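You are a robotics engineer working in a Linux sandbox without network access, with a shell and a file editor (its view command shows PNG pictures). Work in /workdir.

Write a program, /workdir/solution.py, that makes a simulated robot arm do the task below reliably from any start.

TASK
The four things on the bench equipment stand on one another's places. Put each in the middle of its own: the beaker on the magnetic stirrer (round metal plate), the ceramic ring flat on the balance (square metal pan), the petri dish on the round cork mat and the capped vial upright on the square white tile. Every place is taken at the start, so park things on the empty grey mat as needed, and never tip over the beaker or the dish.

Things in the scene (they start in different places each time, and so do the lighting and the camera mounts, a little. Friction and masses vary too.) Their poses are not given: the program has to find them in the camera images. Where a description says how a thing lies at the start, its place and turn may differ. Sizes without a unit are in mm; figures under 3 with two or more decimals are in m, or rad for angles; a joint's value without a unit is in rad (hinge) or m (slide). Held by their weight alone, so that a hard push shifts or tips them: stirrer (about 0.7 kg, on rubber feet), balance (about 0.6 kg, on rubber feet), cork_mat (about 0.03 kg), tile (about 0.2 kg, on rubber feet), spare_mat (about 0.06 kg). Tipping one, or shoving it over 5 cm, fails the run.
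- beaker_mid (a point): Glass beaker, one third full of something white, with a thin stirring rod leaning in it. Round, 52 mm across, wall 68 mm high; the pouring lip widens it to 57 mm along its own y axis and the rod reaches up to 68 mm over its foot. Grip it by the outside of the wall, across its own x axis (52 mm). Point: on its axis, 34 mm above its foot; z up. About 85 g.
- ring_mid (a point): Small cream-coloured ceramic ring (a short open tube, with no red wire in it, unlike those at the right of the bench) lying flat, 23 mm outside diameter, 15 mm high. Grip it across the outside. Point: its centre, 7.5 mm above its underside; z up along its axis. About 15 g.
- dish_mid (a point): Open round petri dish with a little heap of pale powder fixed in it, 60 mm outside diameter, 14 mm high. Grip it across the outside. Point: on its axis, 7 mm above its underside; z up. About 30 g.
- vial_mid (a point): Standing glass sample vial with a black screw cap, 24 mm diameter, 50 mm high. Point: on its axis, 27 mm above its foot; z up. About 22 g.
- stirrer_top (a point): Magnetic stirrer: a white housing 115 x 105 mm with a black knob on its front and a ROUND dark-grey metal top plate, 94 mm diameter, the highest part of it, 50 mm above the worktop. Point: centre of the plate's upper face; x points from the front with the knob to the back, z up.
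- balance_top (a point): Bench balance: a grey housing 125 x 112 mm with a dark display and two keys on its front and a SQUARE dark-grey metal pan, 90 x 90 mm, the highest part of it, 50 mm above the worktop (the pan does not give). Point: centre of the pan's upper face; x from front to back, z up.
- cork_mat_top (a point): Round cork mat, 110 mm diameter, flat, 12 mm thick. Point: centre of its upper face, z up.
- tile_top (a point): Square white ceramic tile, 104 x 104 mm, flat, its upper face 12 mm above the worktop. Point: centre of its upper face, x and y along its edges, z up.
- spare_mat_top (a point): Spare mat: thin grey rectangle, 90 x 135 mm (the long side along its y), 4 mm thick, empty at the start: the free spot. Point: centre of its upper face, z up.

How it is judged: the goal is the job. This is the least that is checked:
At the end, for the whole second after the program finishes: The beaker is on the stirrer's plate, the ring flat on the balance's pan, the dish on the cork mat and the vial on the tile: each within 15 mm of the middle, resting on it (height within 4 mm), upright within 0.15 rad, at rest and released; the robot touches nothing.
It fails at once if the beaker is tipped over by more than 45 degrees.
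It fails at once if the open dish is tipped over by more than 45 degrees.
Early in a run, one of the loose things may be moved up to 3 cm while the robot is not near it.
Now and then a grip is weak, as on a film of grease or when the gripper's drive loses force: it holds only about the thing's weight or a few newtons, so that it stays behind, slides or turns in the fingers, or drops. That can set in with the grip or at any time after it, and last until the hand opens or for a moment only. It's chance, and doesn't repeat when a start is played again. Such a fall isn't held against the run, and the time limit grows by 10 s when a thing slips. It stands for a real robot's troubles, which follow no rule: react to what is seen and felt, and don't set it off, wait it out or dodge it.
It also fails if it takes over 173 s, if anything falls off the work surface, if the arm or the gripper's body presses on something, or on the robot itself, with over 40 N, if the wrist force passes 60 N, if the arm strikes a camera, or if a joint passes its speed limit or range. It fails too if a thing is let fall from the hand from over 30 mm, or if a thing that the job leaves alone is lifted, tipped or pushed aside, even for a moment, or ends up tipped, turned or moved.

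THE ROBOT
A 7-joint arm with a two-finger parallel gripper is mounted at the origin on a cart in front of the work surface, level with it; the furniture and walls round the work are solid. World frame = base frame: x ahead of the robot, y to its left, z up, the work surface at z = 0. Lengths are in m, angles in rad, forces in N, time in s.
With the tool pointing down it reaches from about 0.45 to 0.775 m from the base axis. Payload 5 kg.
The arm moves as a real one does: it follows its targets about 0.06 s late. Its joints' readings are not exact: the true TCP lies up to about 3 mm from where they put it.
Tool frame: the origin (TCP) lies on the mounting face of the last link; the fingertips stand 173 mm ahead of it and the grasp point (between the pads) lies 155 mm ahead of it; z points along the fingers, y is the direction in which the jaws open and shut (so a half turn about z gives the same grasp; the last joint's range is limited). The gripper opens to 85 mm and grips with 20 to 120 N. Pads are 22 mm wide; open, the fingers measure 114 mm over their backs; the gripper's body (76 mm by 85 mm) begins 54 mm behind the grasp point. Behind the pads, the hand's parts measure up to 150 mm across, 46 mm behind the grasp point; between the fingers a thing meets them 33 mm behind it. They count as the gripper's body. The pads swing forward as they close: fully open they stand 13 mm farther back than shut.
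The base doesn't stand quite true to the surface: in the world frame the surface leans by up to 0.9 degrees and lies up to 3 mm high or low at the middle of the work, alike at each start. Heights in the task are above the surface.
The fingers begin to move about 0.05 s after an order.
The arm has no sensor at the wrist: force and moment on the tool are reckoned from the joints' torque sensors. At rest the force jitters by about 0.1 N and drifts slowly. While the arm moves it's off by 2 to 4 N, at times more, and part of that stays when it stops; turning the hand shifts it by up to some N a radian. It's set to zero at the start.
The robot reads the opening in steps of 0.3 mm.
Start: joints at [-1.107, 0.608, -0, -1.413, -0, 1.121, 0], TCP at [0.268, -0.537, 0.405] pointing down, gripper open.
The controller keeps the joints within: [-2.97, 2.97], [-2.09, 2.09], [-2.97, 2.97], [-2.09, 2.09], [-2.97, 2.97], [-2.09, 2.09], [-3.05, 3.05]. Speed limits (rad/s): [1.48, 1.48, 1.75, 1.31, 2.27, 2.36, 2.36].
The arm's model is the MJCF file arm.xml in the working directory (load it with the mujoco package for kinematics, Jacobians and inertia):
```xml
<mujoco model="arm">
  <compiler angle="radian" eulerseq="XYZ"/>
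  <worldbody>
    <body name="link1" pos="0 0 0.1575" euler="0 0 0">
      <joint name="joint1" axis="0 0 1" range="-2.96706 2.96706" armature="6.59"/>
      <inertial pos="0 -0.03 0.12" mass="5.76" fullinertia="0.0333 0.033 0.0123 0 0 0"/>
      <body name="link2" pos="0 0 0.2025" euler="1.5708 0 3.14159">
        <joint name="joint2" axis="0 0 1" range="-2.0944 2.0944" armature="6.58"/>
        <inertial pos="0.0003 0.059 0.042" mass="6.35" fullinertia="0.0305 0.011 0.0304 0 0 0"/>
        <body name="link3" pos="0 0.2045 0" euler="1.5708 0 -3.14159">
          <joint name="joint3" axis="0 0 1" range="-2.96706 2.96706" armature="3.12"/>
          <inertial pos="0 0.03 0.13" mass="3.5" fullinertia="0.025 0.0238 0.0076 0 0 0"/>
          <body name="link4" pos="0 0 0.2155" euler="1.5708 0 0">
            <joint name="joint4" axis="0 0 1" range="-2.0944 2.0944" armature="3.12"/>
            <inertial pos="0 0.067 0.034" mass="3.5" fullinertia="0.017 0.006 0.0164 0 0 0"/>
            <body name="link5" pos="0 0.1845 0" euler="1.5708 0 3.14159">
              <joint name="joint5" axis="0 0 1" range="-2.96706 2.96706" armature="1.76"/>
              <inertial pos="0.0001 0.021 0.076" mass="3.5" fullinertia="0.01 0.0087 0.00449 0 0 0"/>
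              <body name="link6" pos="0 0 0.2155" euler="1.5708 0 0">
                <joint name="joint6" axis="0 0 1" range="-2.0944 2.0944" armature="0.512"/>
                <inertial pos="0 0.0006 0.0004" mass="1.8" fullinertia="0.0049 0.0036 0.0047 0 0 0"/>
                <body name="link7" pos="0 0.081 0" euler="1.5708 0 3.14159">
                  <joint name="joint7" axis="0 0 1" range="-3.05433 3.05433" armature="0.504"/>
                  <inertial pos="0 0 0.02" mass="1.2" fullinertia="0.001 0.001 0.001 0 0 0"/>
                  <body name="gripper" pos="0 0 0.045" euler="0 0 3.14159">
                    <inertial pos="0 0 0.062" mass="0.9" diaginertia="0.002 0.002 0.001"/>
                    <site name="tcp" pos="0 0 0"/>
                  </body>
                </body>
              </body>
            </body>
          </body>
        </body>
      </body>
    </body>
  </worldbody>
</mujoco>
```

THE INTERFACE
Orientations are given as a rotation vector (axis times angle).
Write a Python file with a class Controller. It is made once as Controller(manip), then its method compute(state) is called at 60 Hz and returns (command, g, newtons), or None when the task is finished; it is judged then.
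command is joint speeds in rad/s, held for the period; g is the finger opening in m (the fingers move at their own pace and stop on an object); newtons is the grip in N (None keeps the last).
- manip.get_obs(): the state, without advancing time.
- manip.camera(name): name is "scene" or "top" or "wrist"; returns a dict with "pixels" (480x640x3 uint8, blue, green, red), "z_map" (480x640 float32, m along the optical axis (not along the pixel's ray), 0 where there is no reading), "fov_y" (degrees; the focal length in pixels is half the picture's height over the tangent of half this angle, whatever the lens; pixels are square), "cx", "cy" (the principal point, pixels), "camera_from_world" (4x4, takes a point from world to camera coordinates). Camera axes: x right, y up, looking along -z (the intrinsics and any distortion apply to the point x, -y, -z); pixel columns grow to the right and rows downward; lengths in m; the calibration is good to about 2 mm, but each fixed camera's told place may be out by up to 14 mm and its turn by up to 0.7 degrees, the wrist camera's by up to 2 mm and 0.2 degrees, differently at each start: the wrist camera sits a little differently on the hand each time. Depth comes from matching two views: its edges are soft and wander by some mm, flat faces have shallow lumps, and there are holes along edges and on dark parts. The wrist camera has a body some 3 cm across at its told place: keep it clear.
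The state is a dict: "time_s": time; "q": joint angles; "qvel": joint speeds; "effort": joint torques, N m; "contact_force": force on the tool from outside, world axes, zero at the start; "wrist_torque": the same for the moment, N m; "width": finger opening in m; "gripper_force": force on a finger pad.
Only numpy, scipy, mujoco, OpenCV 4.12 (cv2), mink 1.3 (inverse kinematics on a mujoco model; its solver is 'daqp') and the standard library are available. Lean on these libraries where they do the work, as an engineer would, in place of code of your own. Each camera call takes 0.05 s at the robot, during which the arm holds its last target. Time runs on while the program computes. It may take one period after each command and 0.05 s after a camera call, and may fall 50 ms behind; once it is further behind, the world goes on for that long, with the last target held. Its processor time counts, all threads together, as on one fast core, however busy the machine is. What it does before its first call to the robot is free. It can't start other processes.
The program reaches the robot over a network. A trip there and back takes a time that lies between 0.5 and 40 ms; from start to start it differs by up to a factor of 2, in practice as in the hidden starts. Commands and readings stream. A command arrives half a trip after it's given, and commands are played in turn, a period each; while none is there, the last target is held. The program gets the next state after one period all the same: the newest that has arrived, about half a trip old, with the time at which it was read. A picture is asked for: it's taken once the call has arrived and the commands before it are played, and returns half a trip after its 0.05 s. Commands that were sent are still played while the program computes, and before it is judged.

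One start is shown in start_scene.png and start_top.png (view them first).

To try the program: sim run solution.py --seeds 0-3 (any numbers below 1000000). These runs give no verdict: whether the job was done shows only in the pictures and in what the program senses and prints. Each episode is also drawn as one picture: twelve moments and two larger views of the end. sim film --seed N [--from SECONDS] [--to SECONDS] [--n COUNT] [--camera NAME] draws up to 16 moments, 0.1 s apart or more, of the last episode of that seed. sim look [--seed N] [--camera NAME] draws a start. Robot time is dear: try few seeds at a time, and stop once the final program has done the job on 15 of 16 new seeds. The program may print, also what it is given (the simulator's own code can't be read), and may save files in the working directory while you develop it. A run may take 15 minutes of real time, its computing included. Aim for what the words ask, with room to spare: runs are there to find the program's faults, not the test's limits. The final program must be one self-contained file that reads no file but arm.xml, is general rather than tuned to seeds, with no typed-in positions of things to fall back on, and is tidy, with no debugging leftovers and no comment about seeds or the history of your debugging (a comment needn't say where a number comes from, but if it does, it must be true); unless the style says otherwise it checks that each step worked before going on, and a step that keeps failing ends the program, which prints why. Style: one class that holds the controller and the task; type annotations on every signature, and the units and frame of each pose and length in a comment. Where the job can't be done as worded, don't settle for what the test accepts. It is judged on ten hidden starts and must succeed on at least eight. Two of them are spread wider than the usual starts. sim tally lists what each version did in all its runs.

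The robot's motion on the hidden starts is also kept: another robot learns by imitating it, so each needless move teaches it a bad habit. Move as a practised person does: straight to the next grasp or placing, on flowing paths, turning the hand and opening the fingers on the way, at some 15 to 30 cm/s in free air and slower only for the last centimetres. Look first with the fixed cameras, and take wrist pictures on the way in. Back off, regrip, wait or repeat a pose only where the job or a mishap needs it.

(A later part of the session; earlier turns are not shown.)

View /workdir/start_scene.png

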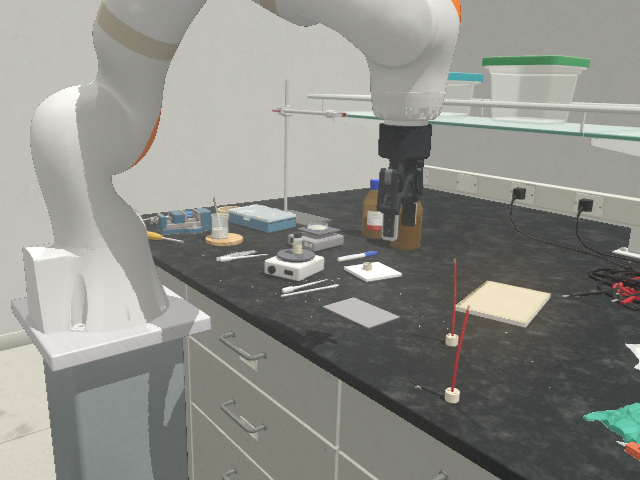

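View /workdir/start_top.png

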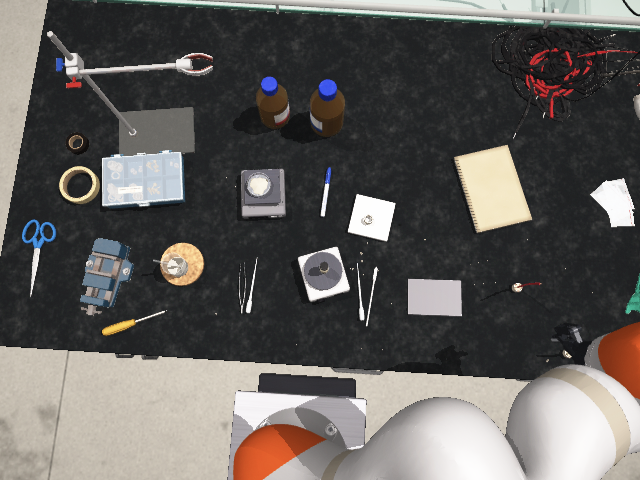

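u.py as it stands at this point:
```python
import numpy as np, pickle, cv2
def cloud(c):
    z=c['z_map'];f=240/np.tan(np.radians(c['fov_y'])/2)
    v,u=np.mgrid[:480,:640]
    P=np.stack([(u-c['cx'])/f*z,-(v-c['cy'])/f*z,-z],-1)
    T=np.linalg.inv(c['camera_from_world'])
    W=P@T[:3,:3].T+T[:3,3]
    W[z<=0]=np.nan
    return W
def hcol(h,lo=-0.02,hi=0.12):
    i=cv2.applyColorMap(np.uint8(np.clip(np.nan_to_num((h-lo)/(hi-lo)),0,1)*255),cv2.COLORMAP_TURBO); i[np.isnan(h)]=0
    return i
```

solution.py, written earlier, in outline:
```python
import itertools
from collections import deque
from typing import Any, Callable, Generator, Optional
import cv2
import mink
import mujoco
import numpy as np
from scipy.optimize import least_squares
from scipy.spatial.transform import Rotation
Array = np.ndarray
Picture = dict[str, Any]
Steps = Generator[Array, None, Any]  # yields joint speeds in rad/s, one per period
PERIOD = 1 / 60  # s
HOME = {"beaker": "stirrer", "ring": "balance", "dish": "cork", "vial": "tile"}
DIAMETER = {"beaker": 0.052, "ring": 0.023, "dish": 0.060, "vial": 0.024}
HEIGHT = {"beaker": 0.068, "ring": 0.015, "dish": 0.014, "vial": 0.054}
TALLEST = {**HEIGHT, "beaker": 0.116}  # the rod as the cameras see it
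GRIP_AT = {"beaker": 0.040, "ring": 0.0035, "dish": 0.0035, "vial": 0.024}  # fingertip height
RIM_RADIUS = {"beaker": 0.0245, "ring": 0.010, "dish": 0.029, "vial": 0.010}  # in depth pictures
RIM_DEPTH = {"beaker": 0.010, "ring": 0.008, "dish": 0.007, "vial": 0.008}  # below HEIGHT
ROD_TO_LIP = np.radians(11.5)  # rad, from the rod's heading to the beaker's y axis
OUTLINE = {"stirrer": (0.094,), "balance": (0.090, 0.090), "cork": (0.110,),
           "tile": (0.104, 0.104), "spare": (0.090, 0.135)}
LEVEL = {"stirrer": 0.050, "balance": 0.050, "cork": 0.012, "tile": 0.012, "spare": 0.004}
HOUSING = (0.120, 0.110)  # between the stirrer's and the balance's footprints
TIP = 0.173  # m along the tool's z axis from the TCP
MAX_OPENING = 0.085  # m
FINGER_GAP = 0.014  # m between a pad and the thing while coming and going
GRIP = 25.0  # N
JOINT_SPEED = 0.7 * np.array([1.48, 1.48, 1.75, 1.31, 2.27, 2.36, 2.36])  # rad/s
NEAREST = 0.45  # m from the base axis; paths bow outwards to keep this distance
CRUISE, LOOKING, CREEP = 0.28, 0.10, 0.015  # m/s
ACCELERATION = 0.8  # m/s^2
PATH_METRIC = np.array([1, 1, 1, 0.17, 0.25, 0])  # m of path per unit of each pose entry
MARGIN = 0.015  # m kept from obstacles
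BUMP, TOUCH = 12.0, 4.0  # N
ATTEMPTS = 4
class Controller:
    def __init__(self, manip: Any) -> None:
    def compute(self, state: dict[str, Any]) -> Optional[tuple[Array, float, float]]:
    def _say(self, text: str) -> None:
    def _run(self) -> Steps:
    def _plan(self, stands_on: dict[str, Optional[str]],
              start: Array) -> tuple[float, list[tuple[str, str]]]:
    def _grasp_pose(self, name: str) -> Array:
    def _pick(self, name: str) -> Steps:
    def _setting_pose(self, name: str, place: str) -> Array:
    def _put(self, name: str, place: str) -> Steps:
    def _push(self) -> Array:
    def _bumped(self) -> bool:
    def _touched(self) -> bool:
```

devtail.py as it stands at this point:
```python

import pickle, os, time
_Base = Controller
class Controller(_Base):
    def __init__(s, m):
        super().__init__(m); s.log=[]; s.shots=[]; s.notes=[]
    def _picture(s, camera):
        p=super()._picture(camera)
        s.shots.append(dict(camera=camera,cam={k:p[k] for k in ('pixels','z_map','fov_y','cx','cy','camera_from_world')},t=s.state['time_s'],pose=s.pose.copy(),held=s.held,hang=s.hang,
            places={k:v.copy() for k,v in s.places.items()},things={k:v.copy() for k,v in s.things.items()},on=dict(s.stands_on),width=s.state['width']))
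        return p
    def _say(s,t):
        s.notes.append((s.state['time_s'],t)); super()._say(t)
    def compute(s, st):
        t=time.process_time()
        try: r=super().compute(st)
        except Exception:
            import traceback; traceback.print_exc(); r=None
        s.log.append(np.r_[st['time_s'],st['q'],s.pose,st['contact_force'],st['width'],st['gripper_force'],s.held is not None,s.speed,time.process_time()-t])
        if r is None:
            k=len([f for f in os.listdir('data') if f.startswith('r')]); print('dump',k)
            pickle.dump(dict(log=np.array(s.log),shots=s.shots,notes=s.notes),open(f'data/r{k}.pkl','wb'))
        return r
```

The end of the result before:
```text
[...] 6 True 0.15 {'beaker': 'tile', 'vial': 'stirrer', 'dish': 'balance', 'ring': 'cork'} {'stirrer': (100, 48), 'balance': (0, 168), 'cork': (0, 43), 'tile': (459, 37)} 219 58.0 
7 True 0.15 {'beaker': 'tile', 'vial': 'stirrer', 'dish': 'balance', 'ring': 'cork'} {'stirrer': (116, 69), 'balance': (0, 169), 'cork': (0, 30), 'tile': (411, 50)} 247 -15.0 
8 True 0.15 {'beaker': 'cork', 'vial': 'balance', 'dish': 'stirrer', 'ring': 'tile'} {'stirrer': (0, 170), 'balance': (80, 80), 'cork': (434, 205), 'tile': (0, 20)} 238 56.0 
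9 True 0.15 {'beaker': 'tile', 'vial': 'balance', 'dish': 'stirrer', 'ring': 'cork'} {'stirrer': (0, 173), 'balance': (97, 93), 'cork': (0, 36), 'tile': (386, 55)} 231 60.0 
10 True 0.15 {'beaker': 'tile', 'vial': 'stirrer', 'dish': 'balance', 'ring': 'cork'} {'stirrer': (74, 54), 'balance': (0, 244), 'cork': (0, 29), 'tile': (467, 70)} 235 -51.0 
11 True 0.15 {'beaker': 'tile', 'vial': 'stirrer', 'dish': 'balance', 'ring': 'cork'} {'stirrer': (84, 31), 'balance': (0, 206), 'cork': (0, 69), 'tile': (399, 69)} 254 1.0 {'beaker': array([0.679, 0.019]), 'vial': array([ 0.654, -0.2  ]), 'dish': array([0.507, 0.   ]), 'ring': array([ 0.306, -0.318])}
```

```bash
cd /workdir; cat solution.py devtail.py > dev.py; sim run dev.py --seeds 0
```

```text
seed 0: ran (35.25 s, 0.21 s of it while the program computed)
  peaks (forces smoothed over 0.04 s; joint_speed as a share of its limit): {'wrist_N': 24.79, 'joint_speed': 0.6}
  printed:
      0.00 s  vial: balance -> spare
      2.64 s    balance score 1.45 shift [-9.   0.   3.7]
      2.64 s    vial score 0.52
      2.64 s    vial shift [ 0. -2.  0.] 0
      5.03 s    spare score 1.48 shift [ 0.   1.5 -3.4]
      5.85 s  touched True -0.8
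      6.00 s  ring: tile -> balance
      7.37 s    tile score 1.52 shift [-3.   0.  -2.5]
      7.37 s    ring score 0.82
      7.37 s    ring shift [ 2.4 -0.3  0. ] 0
      9.43 s    balance score 1.26 shift [0.  0.  0.1]
     10.11 s  touched True -1.0
     10.28 s  vial: spare -> tile
     11.78 s    spare score 1.70 shift [0. 0. 0.]
     11.78 s    vial score 0.58
     11.78 s    vial shift [-2. -2.  0.] 0
     14.07 s    tile score 1.15 shift [ 0.   0.  -0.2]
     14.76 s  touched True -0.5
     14.91 s  dish: stirrer -> spare
     16.35 s    stirrer score 1.49 shift [-3.   3.  -0.5]
     16.35 s    dish score 0.70
     16.35 s    dish shift [ 1.1 -2.2  0. ] 0
     19.08 s    spare score 1.28 shift [ 0.  -1.5  0.1]
     19.88 s  touched True 0.0
     20.05 s  beaker: cork -> stirrer
     22.77 s    cork score 1.37 shift [-4.5 -3.   1.9]
     22.77 s    beaker score 0.60
     22.77 s    beaker shift [ 1.4 -3.6  0. ] -11
     25.14 s    stirrer score 1.28 shift [ 0.   0.  -0.1]
     25.98 s  touched True -1.0
     26.14 s  dish: spare -> cork
     28.31 s    spare score 1.58 shift [0.  0.  0.1]
     28.31 s    dish score 0.36
     28.31 s    dish shift [-2.2 -1.   0.1] 0
     32.61 s    cork score 0.97 shift [0.  1.5 0.3]
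     33.27 s  touched True -0.0
     33.43 s  all four things are on their own places
    dump 0
seed 0 drawn, picture: /workdir/pics/film_16_0.png
1 run
```

View /workdir/pics/film_16_0.png

```bash
cd /workdir; cat > plot.py <<'E'
import sys
from u import *
import mujoco
def plot(k,t0=0,t1=1e9,out='m.png'):
    d=pickle.load(open(f'data/r{k}.pkl','rb'));L=d['log'];L=L[(L[:,0]>=t0)&(L[:,0]<=t1)];t=L[:,0]
    m=mujoco.MjModel.from_xml_path('arm.xml');D=mujoco.MjData(m);P=[]
    for q in L[:,1:8]:
        D.qpos[:]=q;mujoco.mj_kinematics(m,D);P.append(D.site_xpos[0]+.173*D.site_xmat[0].reshape(3,3)[:,2])
    P=np.array(P);v=np.r_[0,np.linalg.norm(np.diff(P,axis=0),axis=1)/np.maximum(np.diff(t),1/60)]
    rows=[('speed',[v,L[:,20]]),('z',[P[:,2],L[:,10]]),('yaw/pitch',[L[:,11],L[:,12]]),('F xyz',L[:,14:17].T),('width',[L[:,17],L[:,13]]),('gf',[L[:,18]]),('cpu',[np.minimum(L[:,21],.15)])]
    W=1900;im=np.full((190*len(rows),W,3),255,np.uint8)
    X=(t-t[0])/(t[-1]-t[0])*(W-70)+60
    for s in np.arange(np.ceil(t[0]),t[-1],1):
        x=int(np.interp(s,t,X));cv2.line(im,(x,0),(x,len(im)),(225,225,225));cv2.putText(im,f'{s:.0f}',(x,10),0,.35,(0,0,0))
    for i,(n,ys) in enumerate(rows):
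        lo,hi=np.min(ys),np.max(ys)+1e-9
        for y,c in zip(ys,[(200,0,0),(0,160,0),(0,0,220)]): cv2.polylines(im,[np.int32(np.c_[X,190*i+180-(y-lo)/(hi-lo)*165])],0,c,1,cv2.LINE_AA)
        for tx,yy in((f'{hi:.3f}',20),(n,95),(f'{lo:.3f}',182)): cv2.putText(im,tx,(0,190*i+yy),0,.4,(0,0,0))
    cv2.imwrite(out,im)
def shots(k,idx=None,out='m2.png',full=False):
    d=pickle.load(open(f'data/r{k}.pkl','rb'));T=[]
    for i,s in enumerate(d['shots']):
        if (idx is None and s['camera']!='wrist') or (idx is not None and i not in idx): continue
        c=s['cam'];z=s['pose'][2];cr=np.s_[:,:] if full else np.s_[150:450,200:520]
        im=np.vstack([c['pixels'][cr],hcol(cloud(c)[...,2],*((-.01,.13) if full else (z-.1,z+.07)))[cr]]);cv2.putText(im,f"{i} {s['t']:.1f} {s['held']}",(3,14),0,.5,(0,255,255));T.append(im)
    n=min(3 if full else 6,len(T))
    while len(T)%n:T.append(T[0]*0)
    cv2.imwrite(out,np.vstack([np.hstack(T[i:i+n]) for i in range(0,len(T),n)]))
E
python -c "
from plot import *
plot(0);shots(0)"
```

View /workdir/m.png

View /workdir/m2.png

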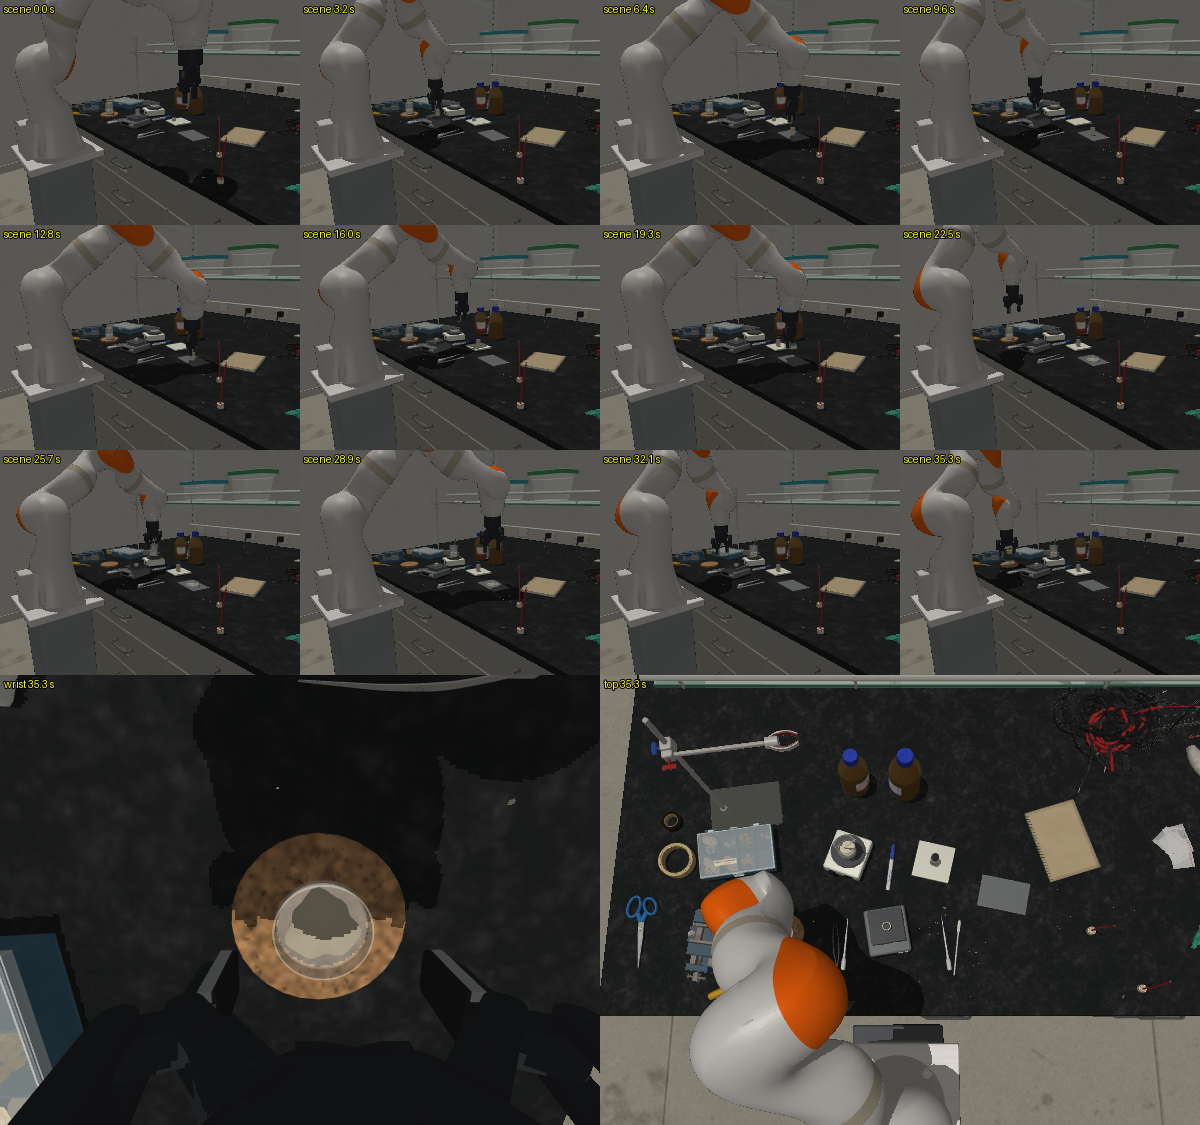

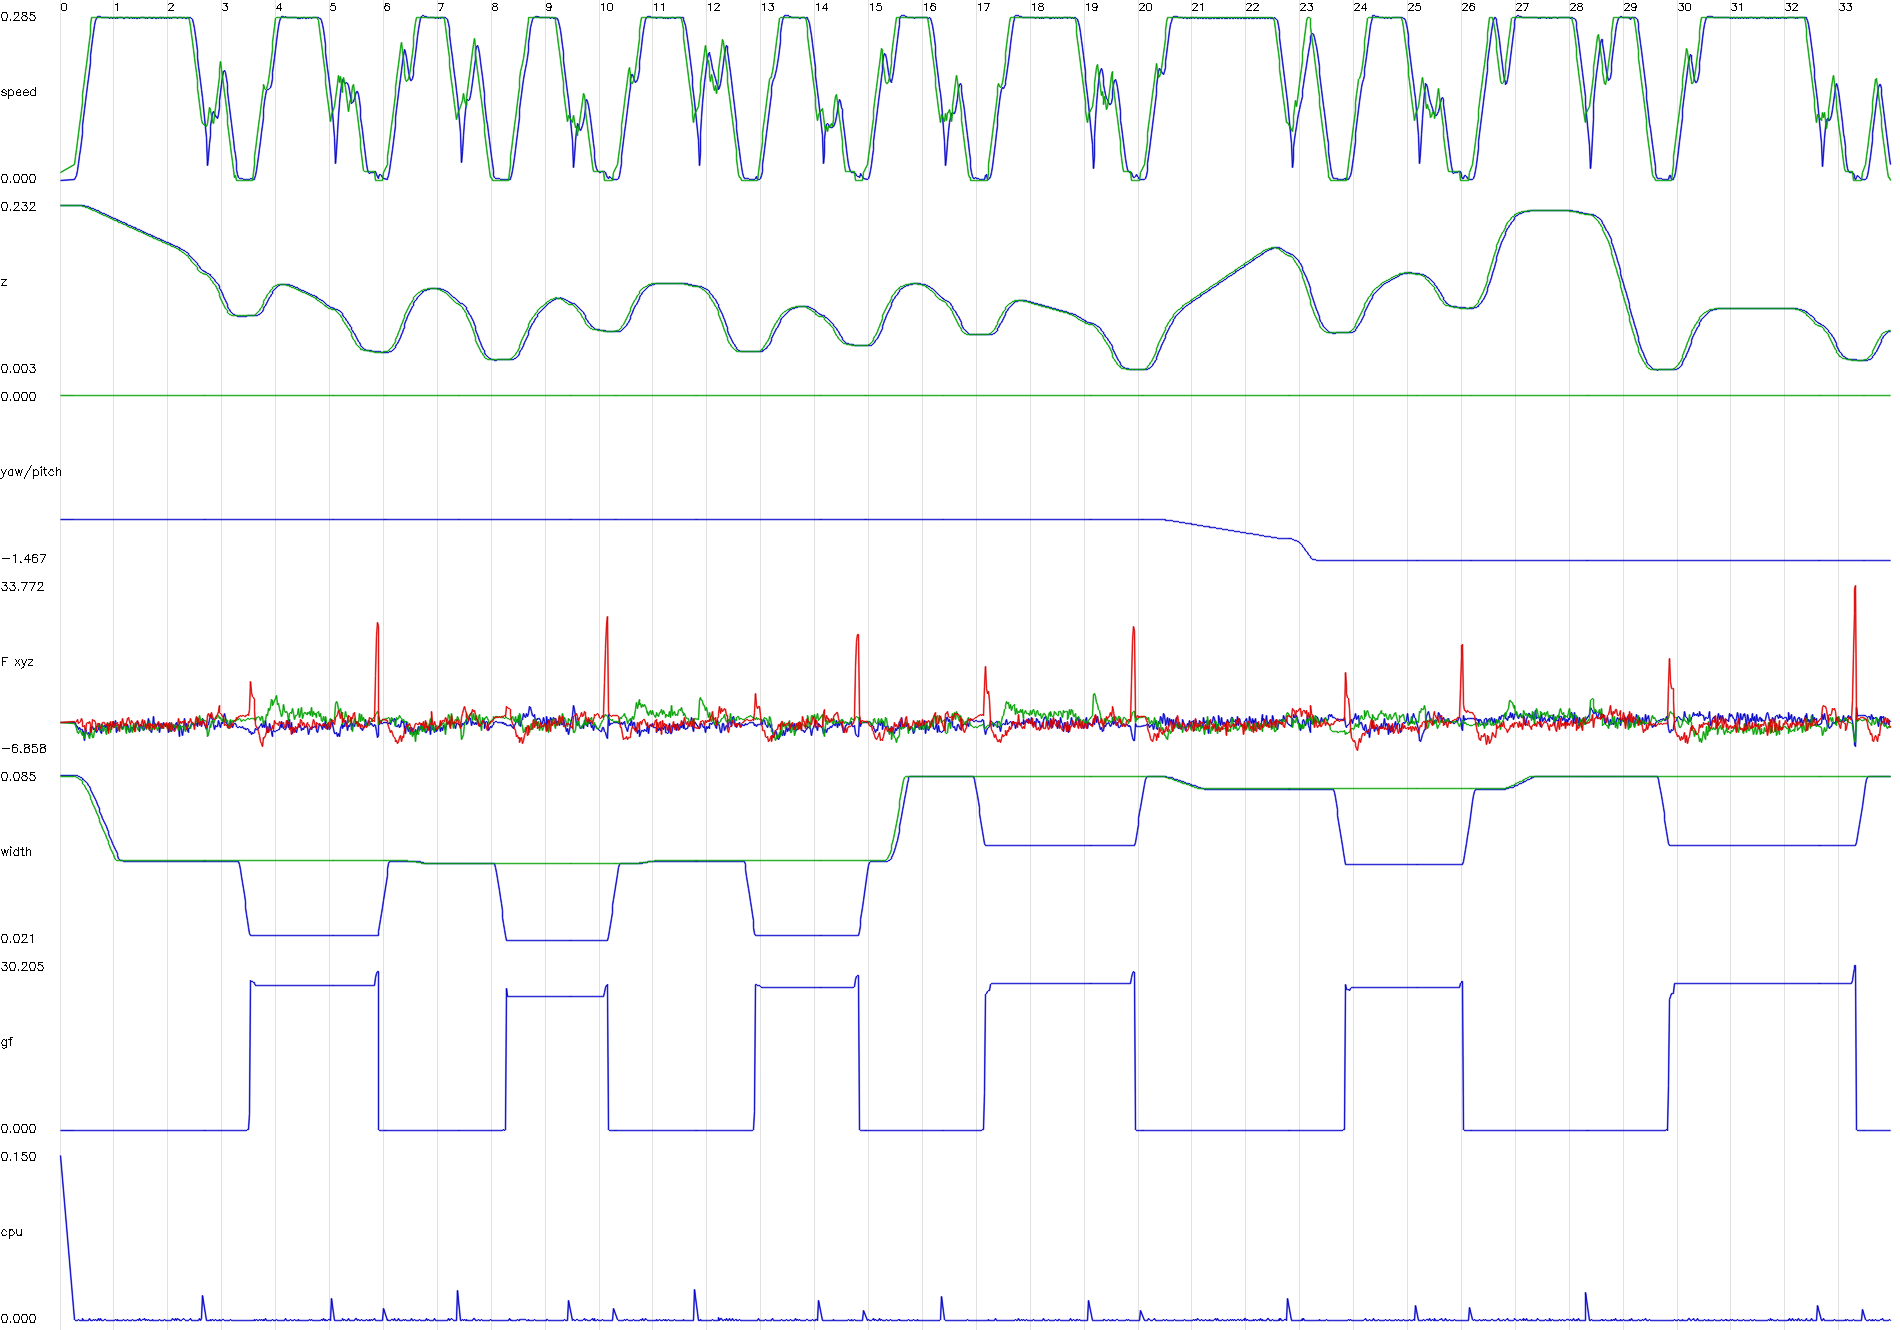

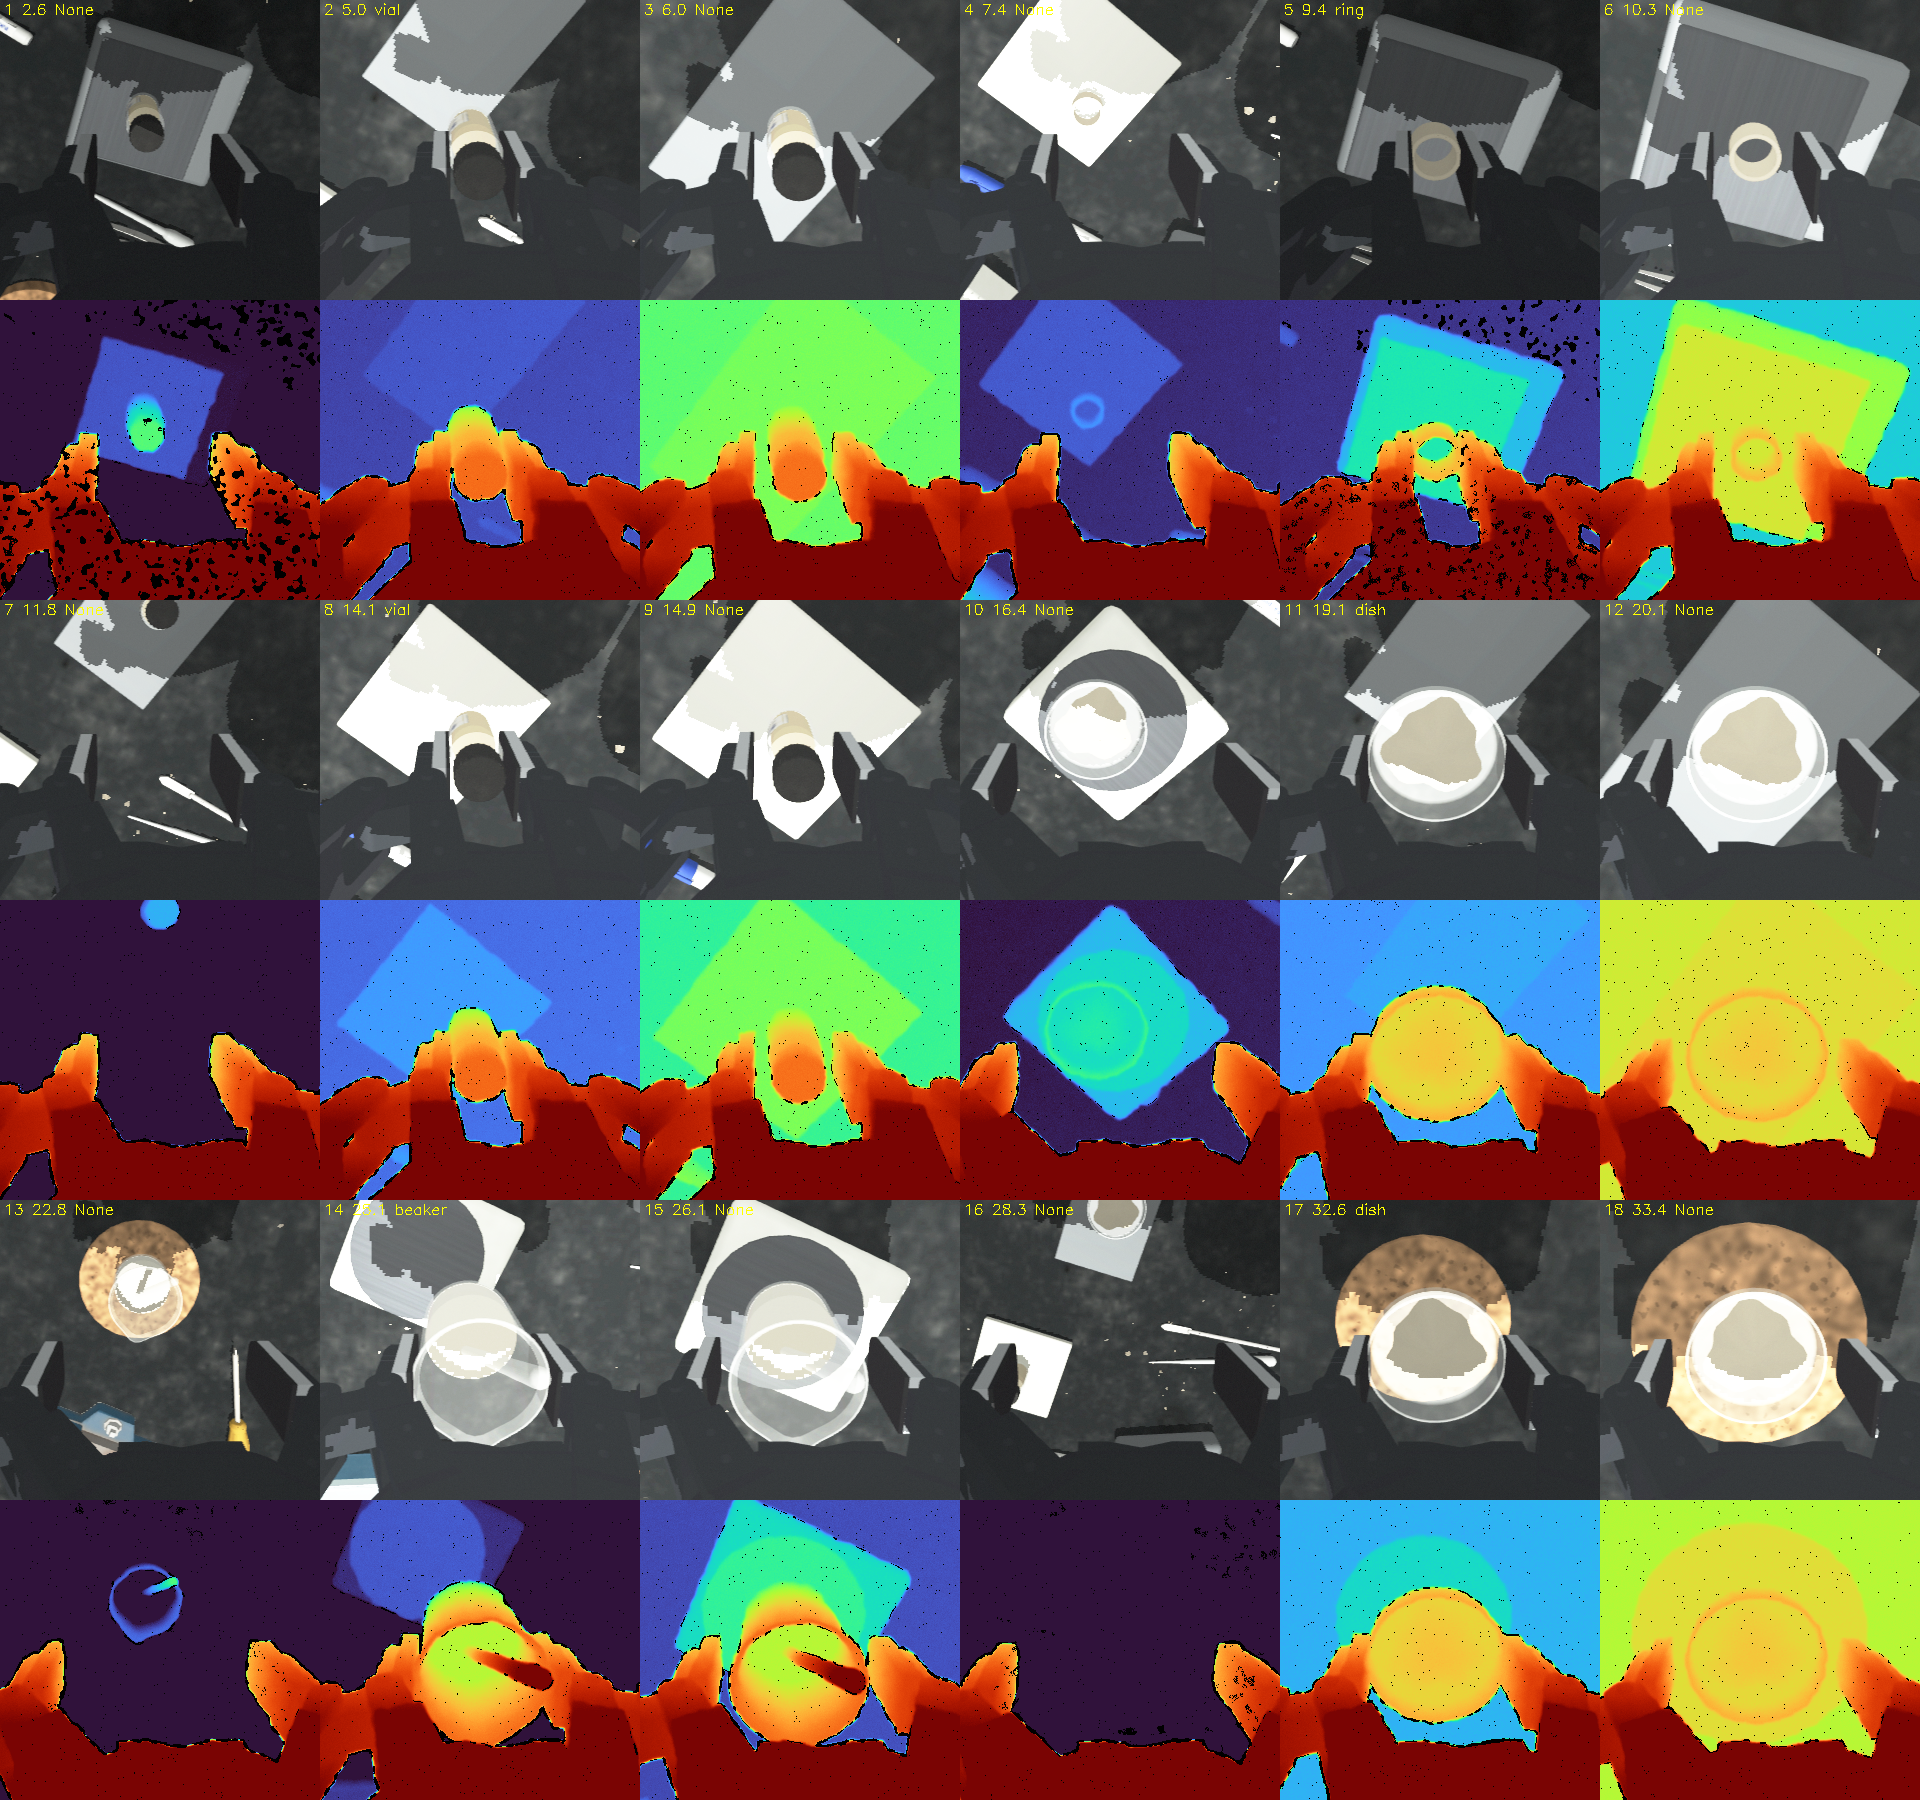

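```bash
cd /workdir; cat > a7.py <<'E'
from u import *
np.set_printoptions(precision=4,suppress=True,linewidth=200)
d=pickle.load(open('data/r0.pkl','rb'));S=d['shots'];rows=[]
for n,ids in dict(vial=(1,2,3),ring=(4,5,6),dish=(10,11,12),beaker=(13,14,15)).items():
    col=[]
    for j,i in enumerate(ids):
        s=S[i];W=cloud(s['cam']).reshape(-1,3)
        if j==0: f=S[i+1]['things'][n][:3]
        elif j==2: f=s['things'][n][:3]
        else:
            T=np.linalg.inv(s['cam']['camera_from_world']);y=s['pose'][3]
            f=T[:3,3]-[.0663*np.cos(y)-.0119*np.sin(y),.0663*np.sin(y)+.0119*np.cos(y),.173-.0309+s['hang']]
        v=W-f;y=s['pose'][3];ty=v[:,0]*np.sin(y)-v[:,1]*np.cos(y);tx=v[:,0]*np.cos(y)+v[:,1]*np.sin(y)
        m=abs(ty)<(.008 if n in('vial','ring') else .02)
        r=np.hypot(v[m,0],v[m,1])*np.sign(tx[m]);h=v[m,2];im=np.full((500,450,3),255,np.uint8)
        for g in range(-40,100,10): cv2.line(im,(225+g*5,0),(225+g*5,500),(220,220,220));cv2.line(im,(0,450-g*5),(450,450-g*5),(220,220,220) if g else (0,0,255))
        k=(abs(r)<.044)&(h>-.009)&(h<.089);im[np.int32(450-h[k]*5000),np.int32(225+r[k]*5000)]=0;col.append(im)
    rows.append(np.vstack(col))
cv2.imwrite('m.png',np.hstack(rows))
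L=d['log'];print([round(L[np.searchsorted(L[:,0],t),17],4) for t in (4.5,9,18,24.5)])
import solution as Z
class M:
    def __init__(s,d): s.d=d
    def camera(s,n): return s.d[n]
for k in range(6):
    dd=pickle.load(open(f'data/s{k}.pkl','rb'));c=Z.Controller(M(dd));c._survey();C=c.clutter;print(C[(C[:,1]<-.42)&(C[:,0]<.6),:3].round(2).tolist())
E
python a7.py
```

View /workdir/m.png

```text
[np.float64(0.0231), np.float64(0.0212), np.float64(0.0579), np.float64(0.0506)]
[[0.24, -0.53, 0.14], [0.24, -0.53, 0.14], [0.45, -0.52, 0.02], [0.46, -0.57, 0.02], [0.46, -0.55, 0.04], [0.46, -0.53, 0.03], [0.45, -0.53, 0.02]]
[[0.27, -0.61, 0.02], [0.27, -0.58, 0.13], [0.27, -0.56, 0.18], [0.27, -0.54, 0.18], [0.25, -0.51, 0.14], [0.25, -0.49, 0.15], [0.28, -0.6, 0.02], [0.32, -0.53, 0.18], [0.32, -0.52, 0.2], [0.36, -0.62, 0.03], [0.35, -0.59, 0.03], [0.44, -0.55, 0.02], [0.43, -0.53, 0.05], [0.43, -0.53, 0.04]]
[[0.3, -0.63, 0.02], [0.31, -0.62, 0.03], [0.31, -0.6, 0.04], [0.31, -0.58, 0.09], [0.31, -0.56, 0.13], [0.31, -0.61, 0.05], [0.33, -0.6, 0.18], [0.31, -0.58, 0.13], [0.31, -0.56, 0.14], [0.31, -0.54, 0.2], [0.32, -0.53, 0.19], [0.34, -0.67, 0.04], [0.35, -0.66, 0.17], [0.34, -0.64, 0.11], [0.33, -0.62, 0.16], [0.33, -0.6, 0.19], [0.37, -0.71, 0.15], [0.37, -0.69, 0.15], [0.36, -0.67, 0.15], [0.36, -0.67, 0.04], [0.36, -0.65, 0.05], [0.38, -0.75, 0.05], [0.37, -0.72, 0.07], [0.37, -0.61, 0.02], [0.46, -0.58, 0.02], [0.46, -0.57, 0.03], [0.46, -0.55, 0.02], [0.46, -0.53, 0.02]]
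[[0.2, -0.43, 0.08], [0.27, -0.64, 0.02], [0.27, -0.6, 0.15], [0.26, -0.53, 0.17], [0.29, -0.64, 0.02], [0.29, -0.63, 0.03], [0.33, -0.65, 0.14], [0.32, -0.63, 0.18], [0.32, -0.62, 0.19], [0.32, -0.61, 0.18], [0.33, -0.58, 0.06], [0.33, -0.56, 0.11], [0.33, -0.55, 0.19], [0.34, -0.59, 0.07], [0.34, -0.57, 0.12], [0.33, -0.56, 0.17], [0.33, -0.53, 0.18], [0.36, -0.68, 0.04], [0.36, -0.66, 0.06], [0.36, -0.65, 0.07], [0.36, -0.61, 0.03], [0.35, -0.61, 0.02], [0.44, -0.55, 0.02], [0.44, -0.55, 0.03]]
[[0.26, -0.63, 0.03], [0.27, -0.61, 0.07], [0.26, -0.59, 0.14], [0.27, -0.57, 0.18], [0.27, -0.57, 0.18], [0.27, -0.61, 0.06], [0.27, -0.6, 0.09], [0.27, -0.57, 0.16], [0.28, -0.55, 0.19], [0.29, -0.54, 0.19], [0.29, -0.6, 0.05], [0.3, -0.59, 0.03], [0.32, -0.67, 0.18], [0.32, -0.63, 0.18], [0.34, -0.61, 0.02], [0.34, -0.6, 0.02], [0.43, -0.53, 0.02], [0.43, -0.52, 0.02], [0.43, -0.55, 0.06], [0.43, -0.55, 0.06], [0.43, -0.53, 0.03]]
[[0.33, -0.65, 0.03], [0.32, -0.62, 0.05], [0.32, -0.58, 0.11], [0.34, -0.7, 0.03], [0.33, -0.67, 0.05], [0.35, -0.61, 0.09], [0.35, -0.6, 0.16], [0.34, -0.58, 0.19], [0.33, -0.56, 0.19], [0.36, -0.73, 0.12], [0.36, -0.71, 0.17], [0.36, -0.7, 0.17], [0.36, -0.65, 0.04], [0.35, -0.63, 0.09], [0.35, -0.62, 0.11], [0.35, -0.61, 0.13]]
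```

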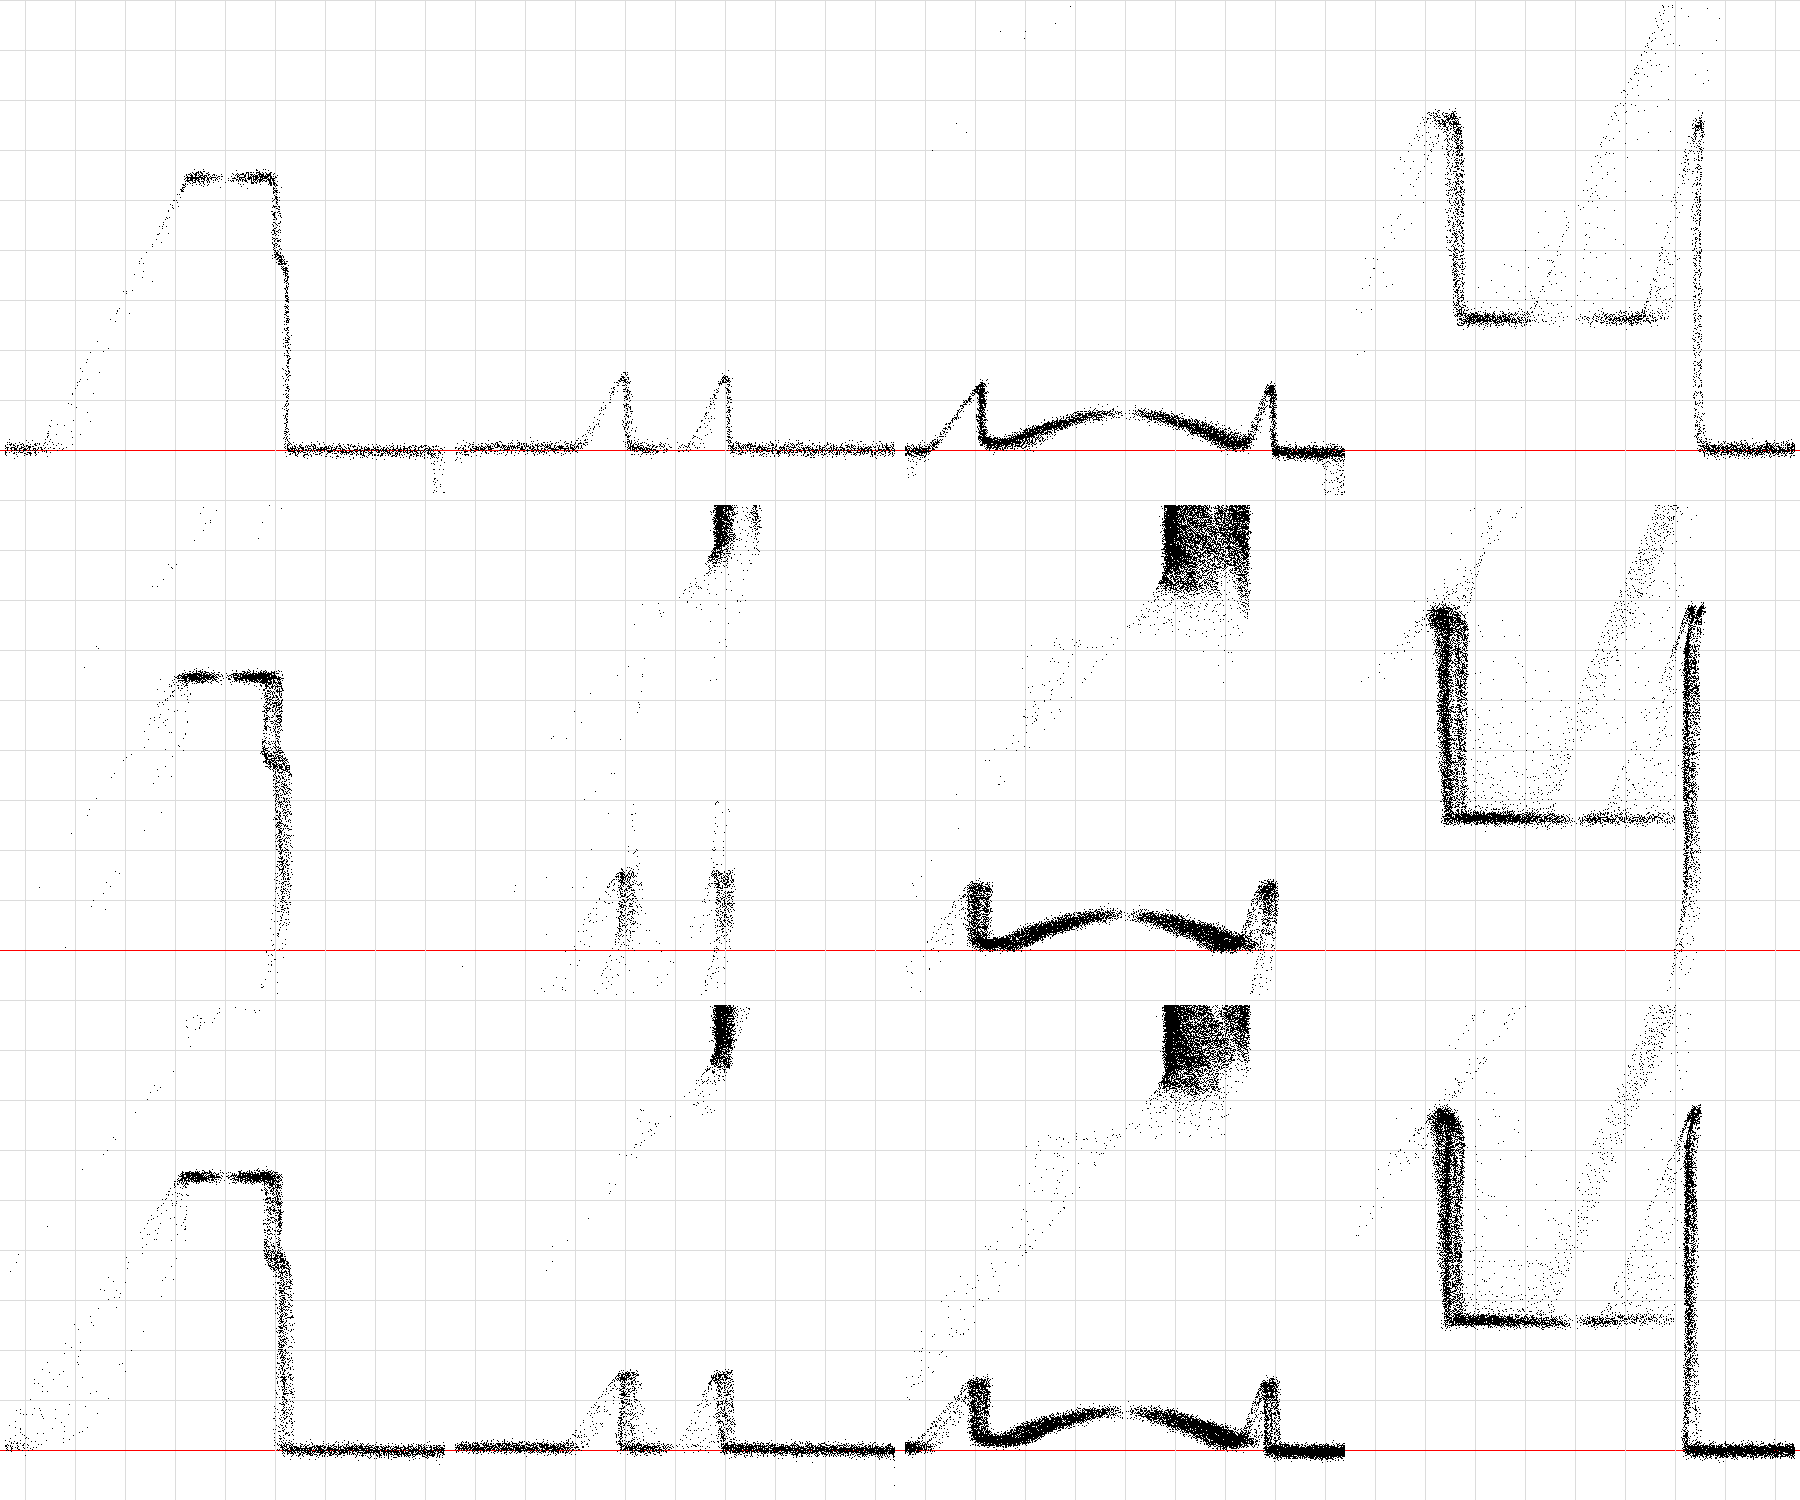

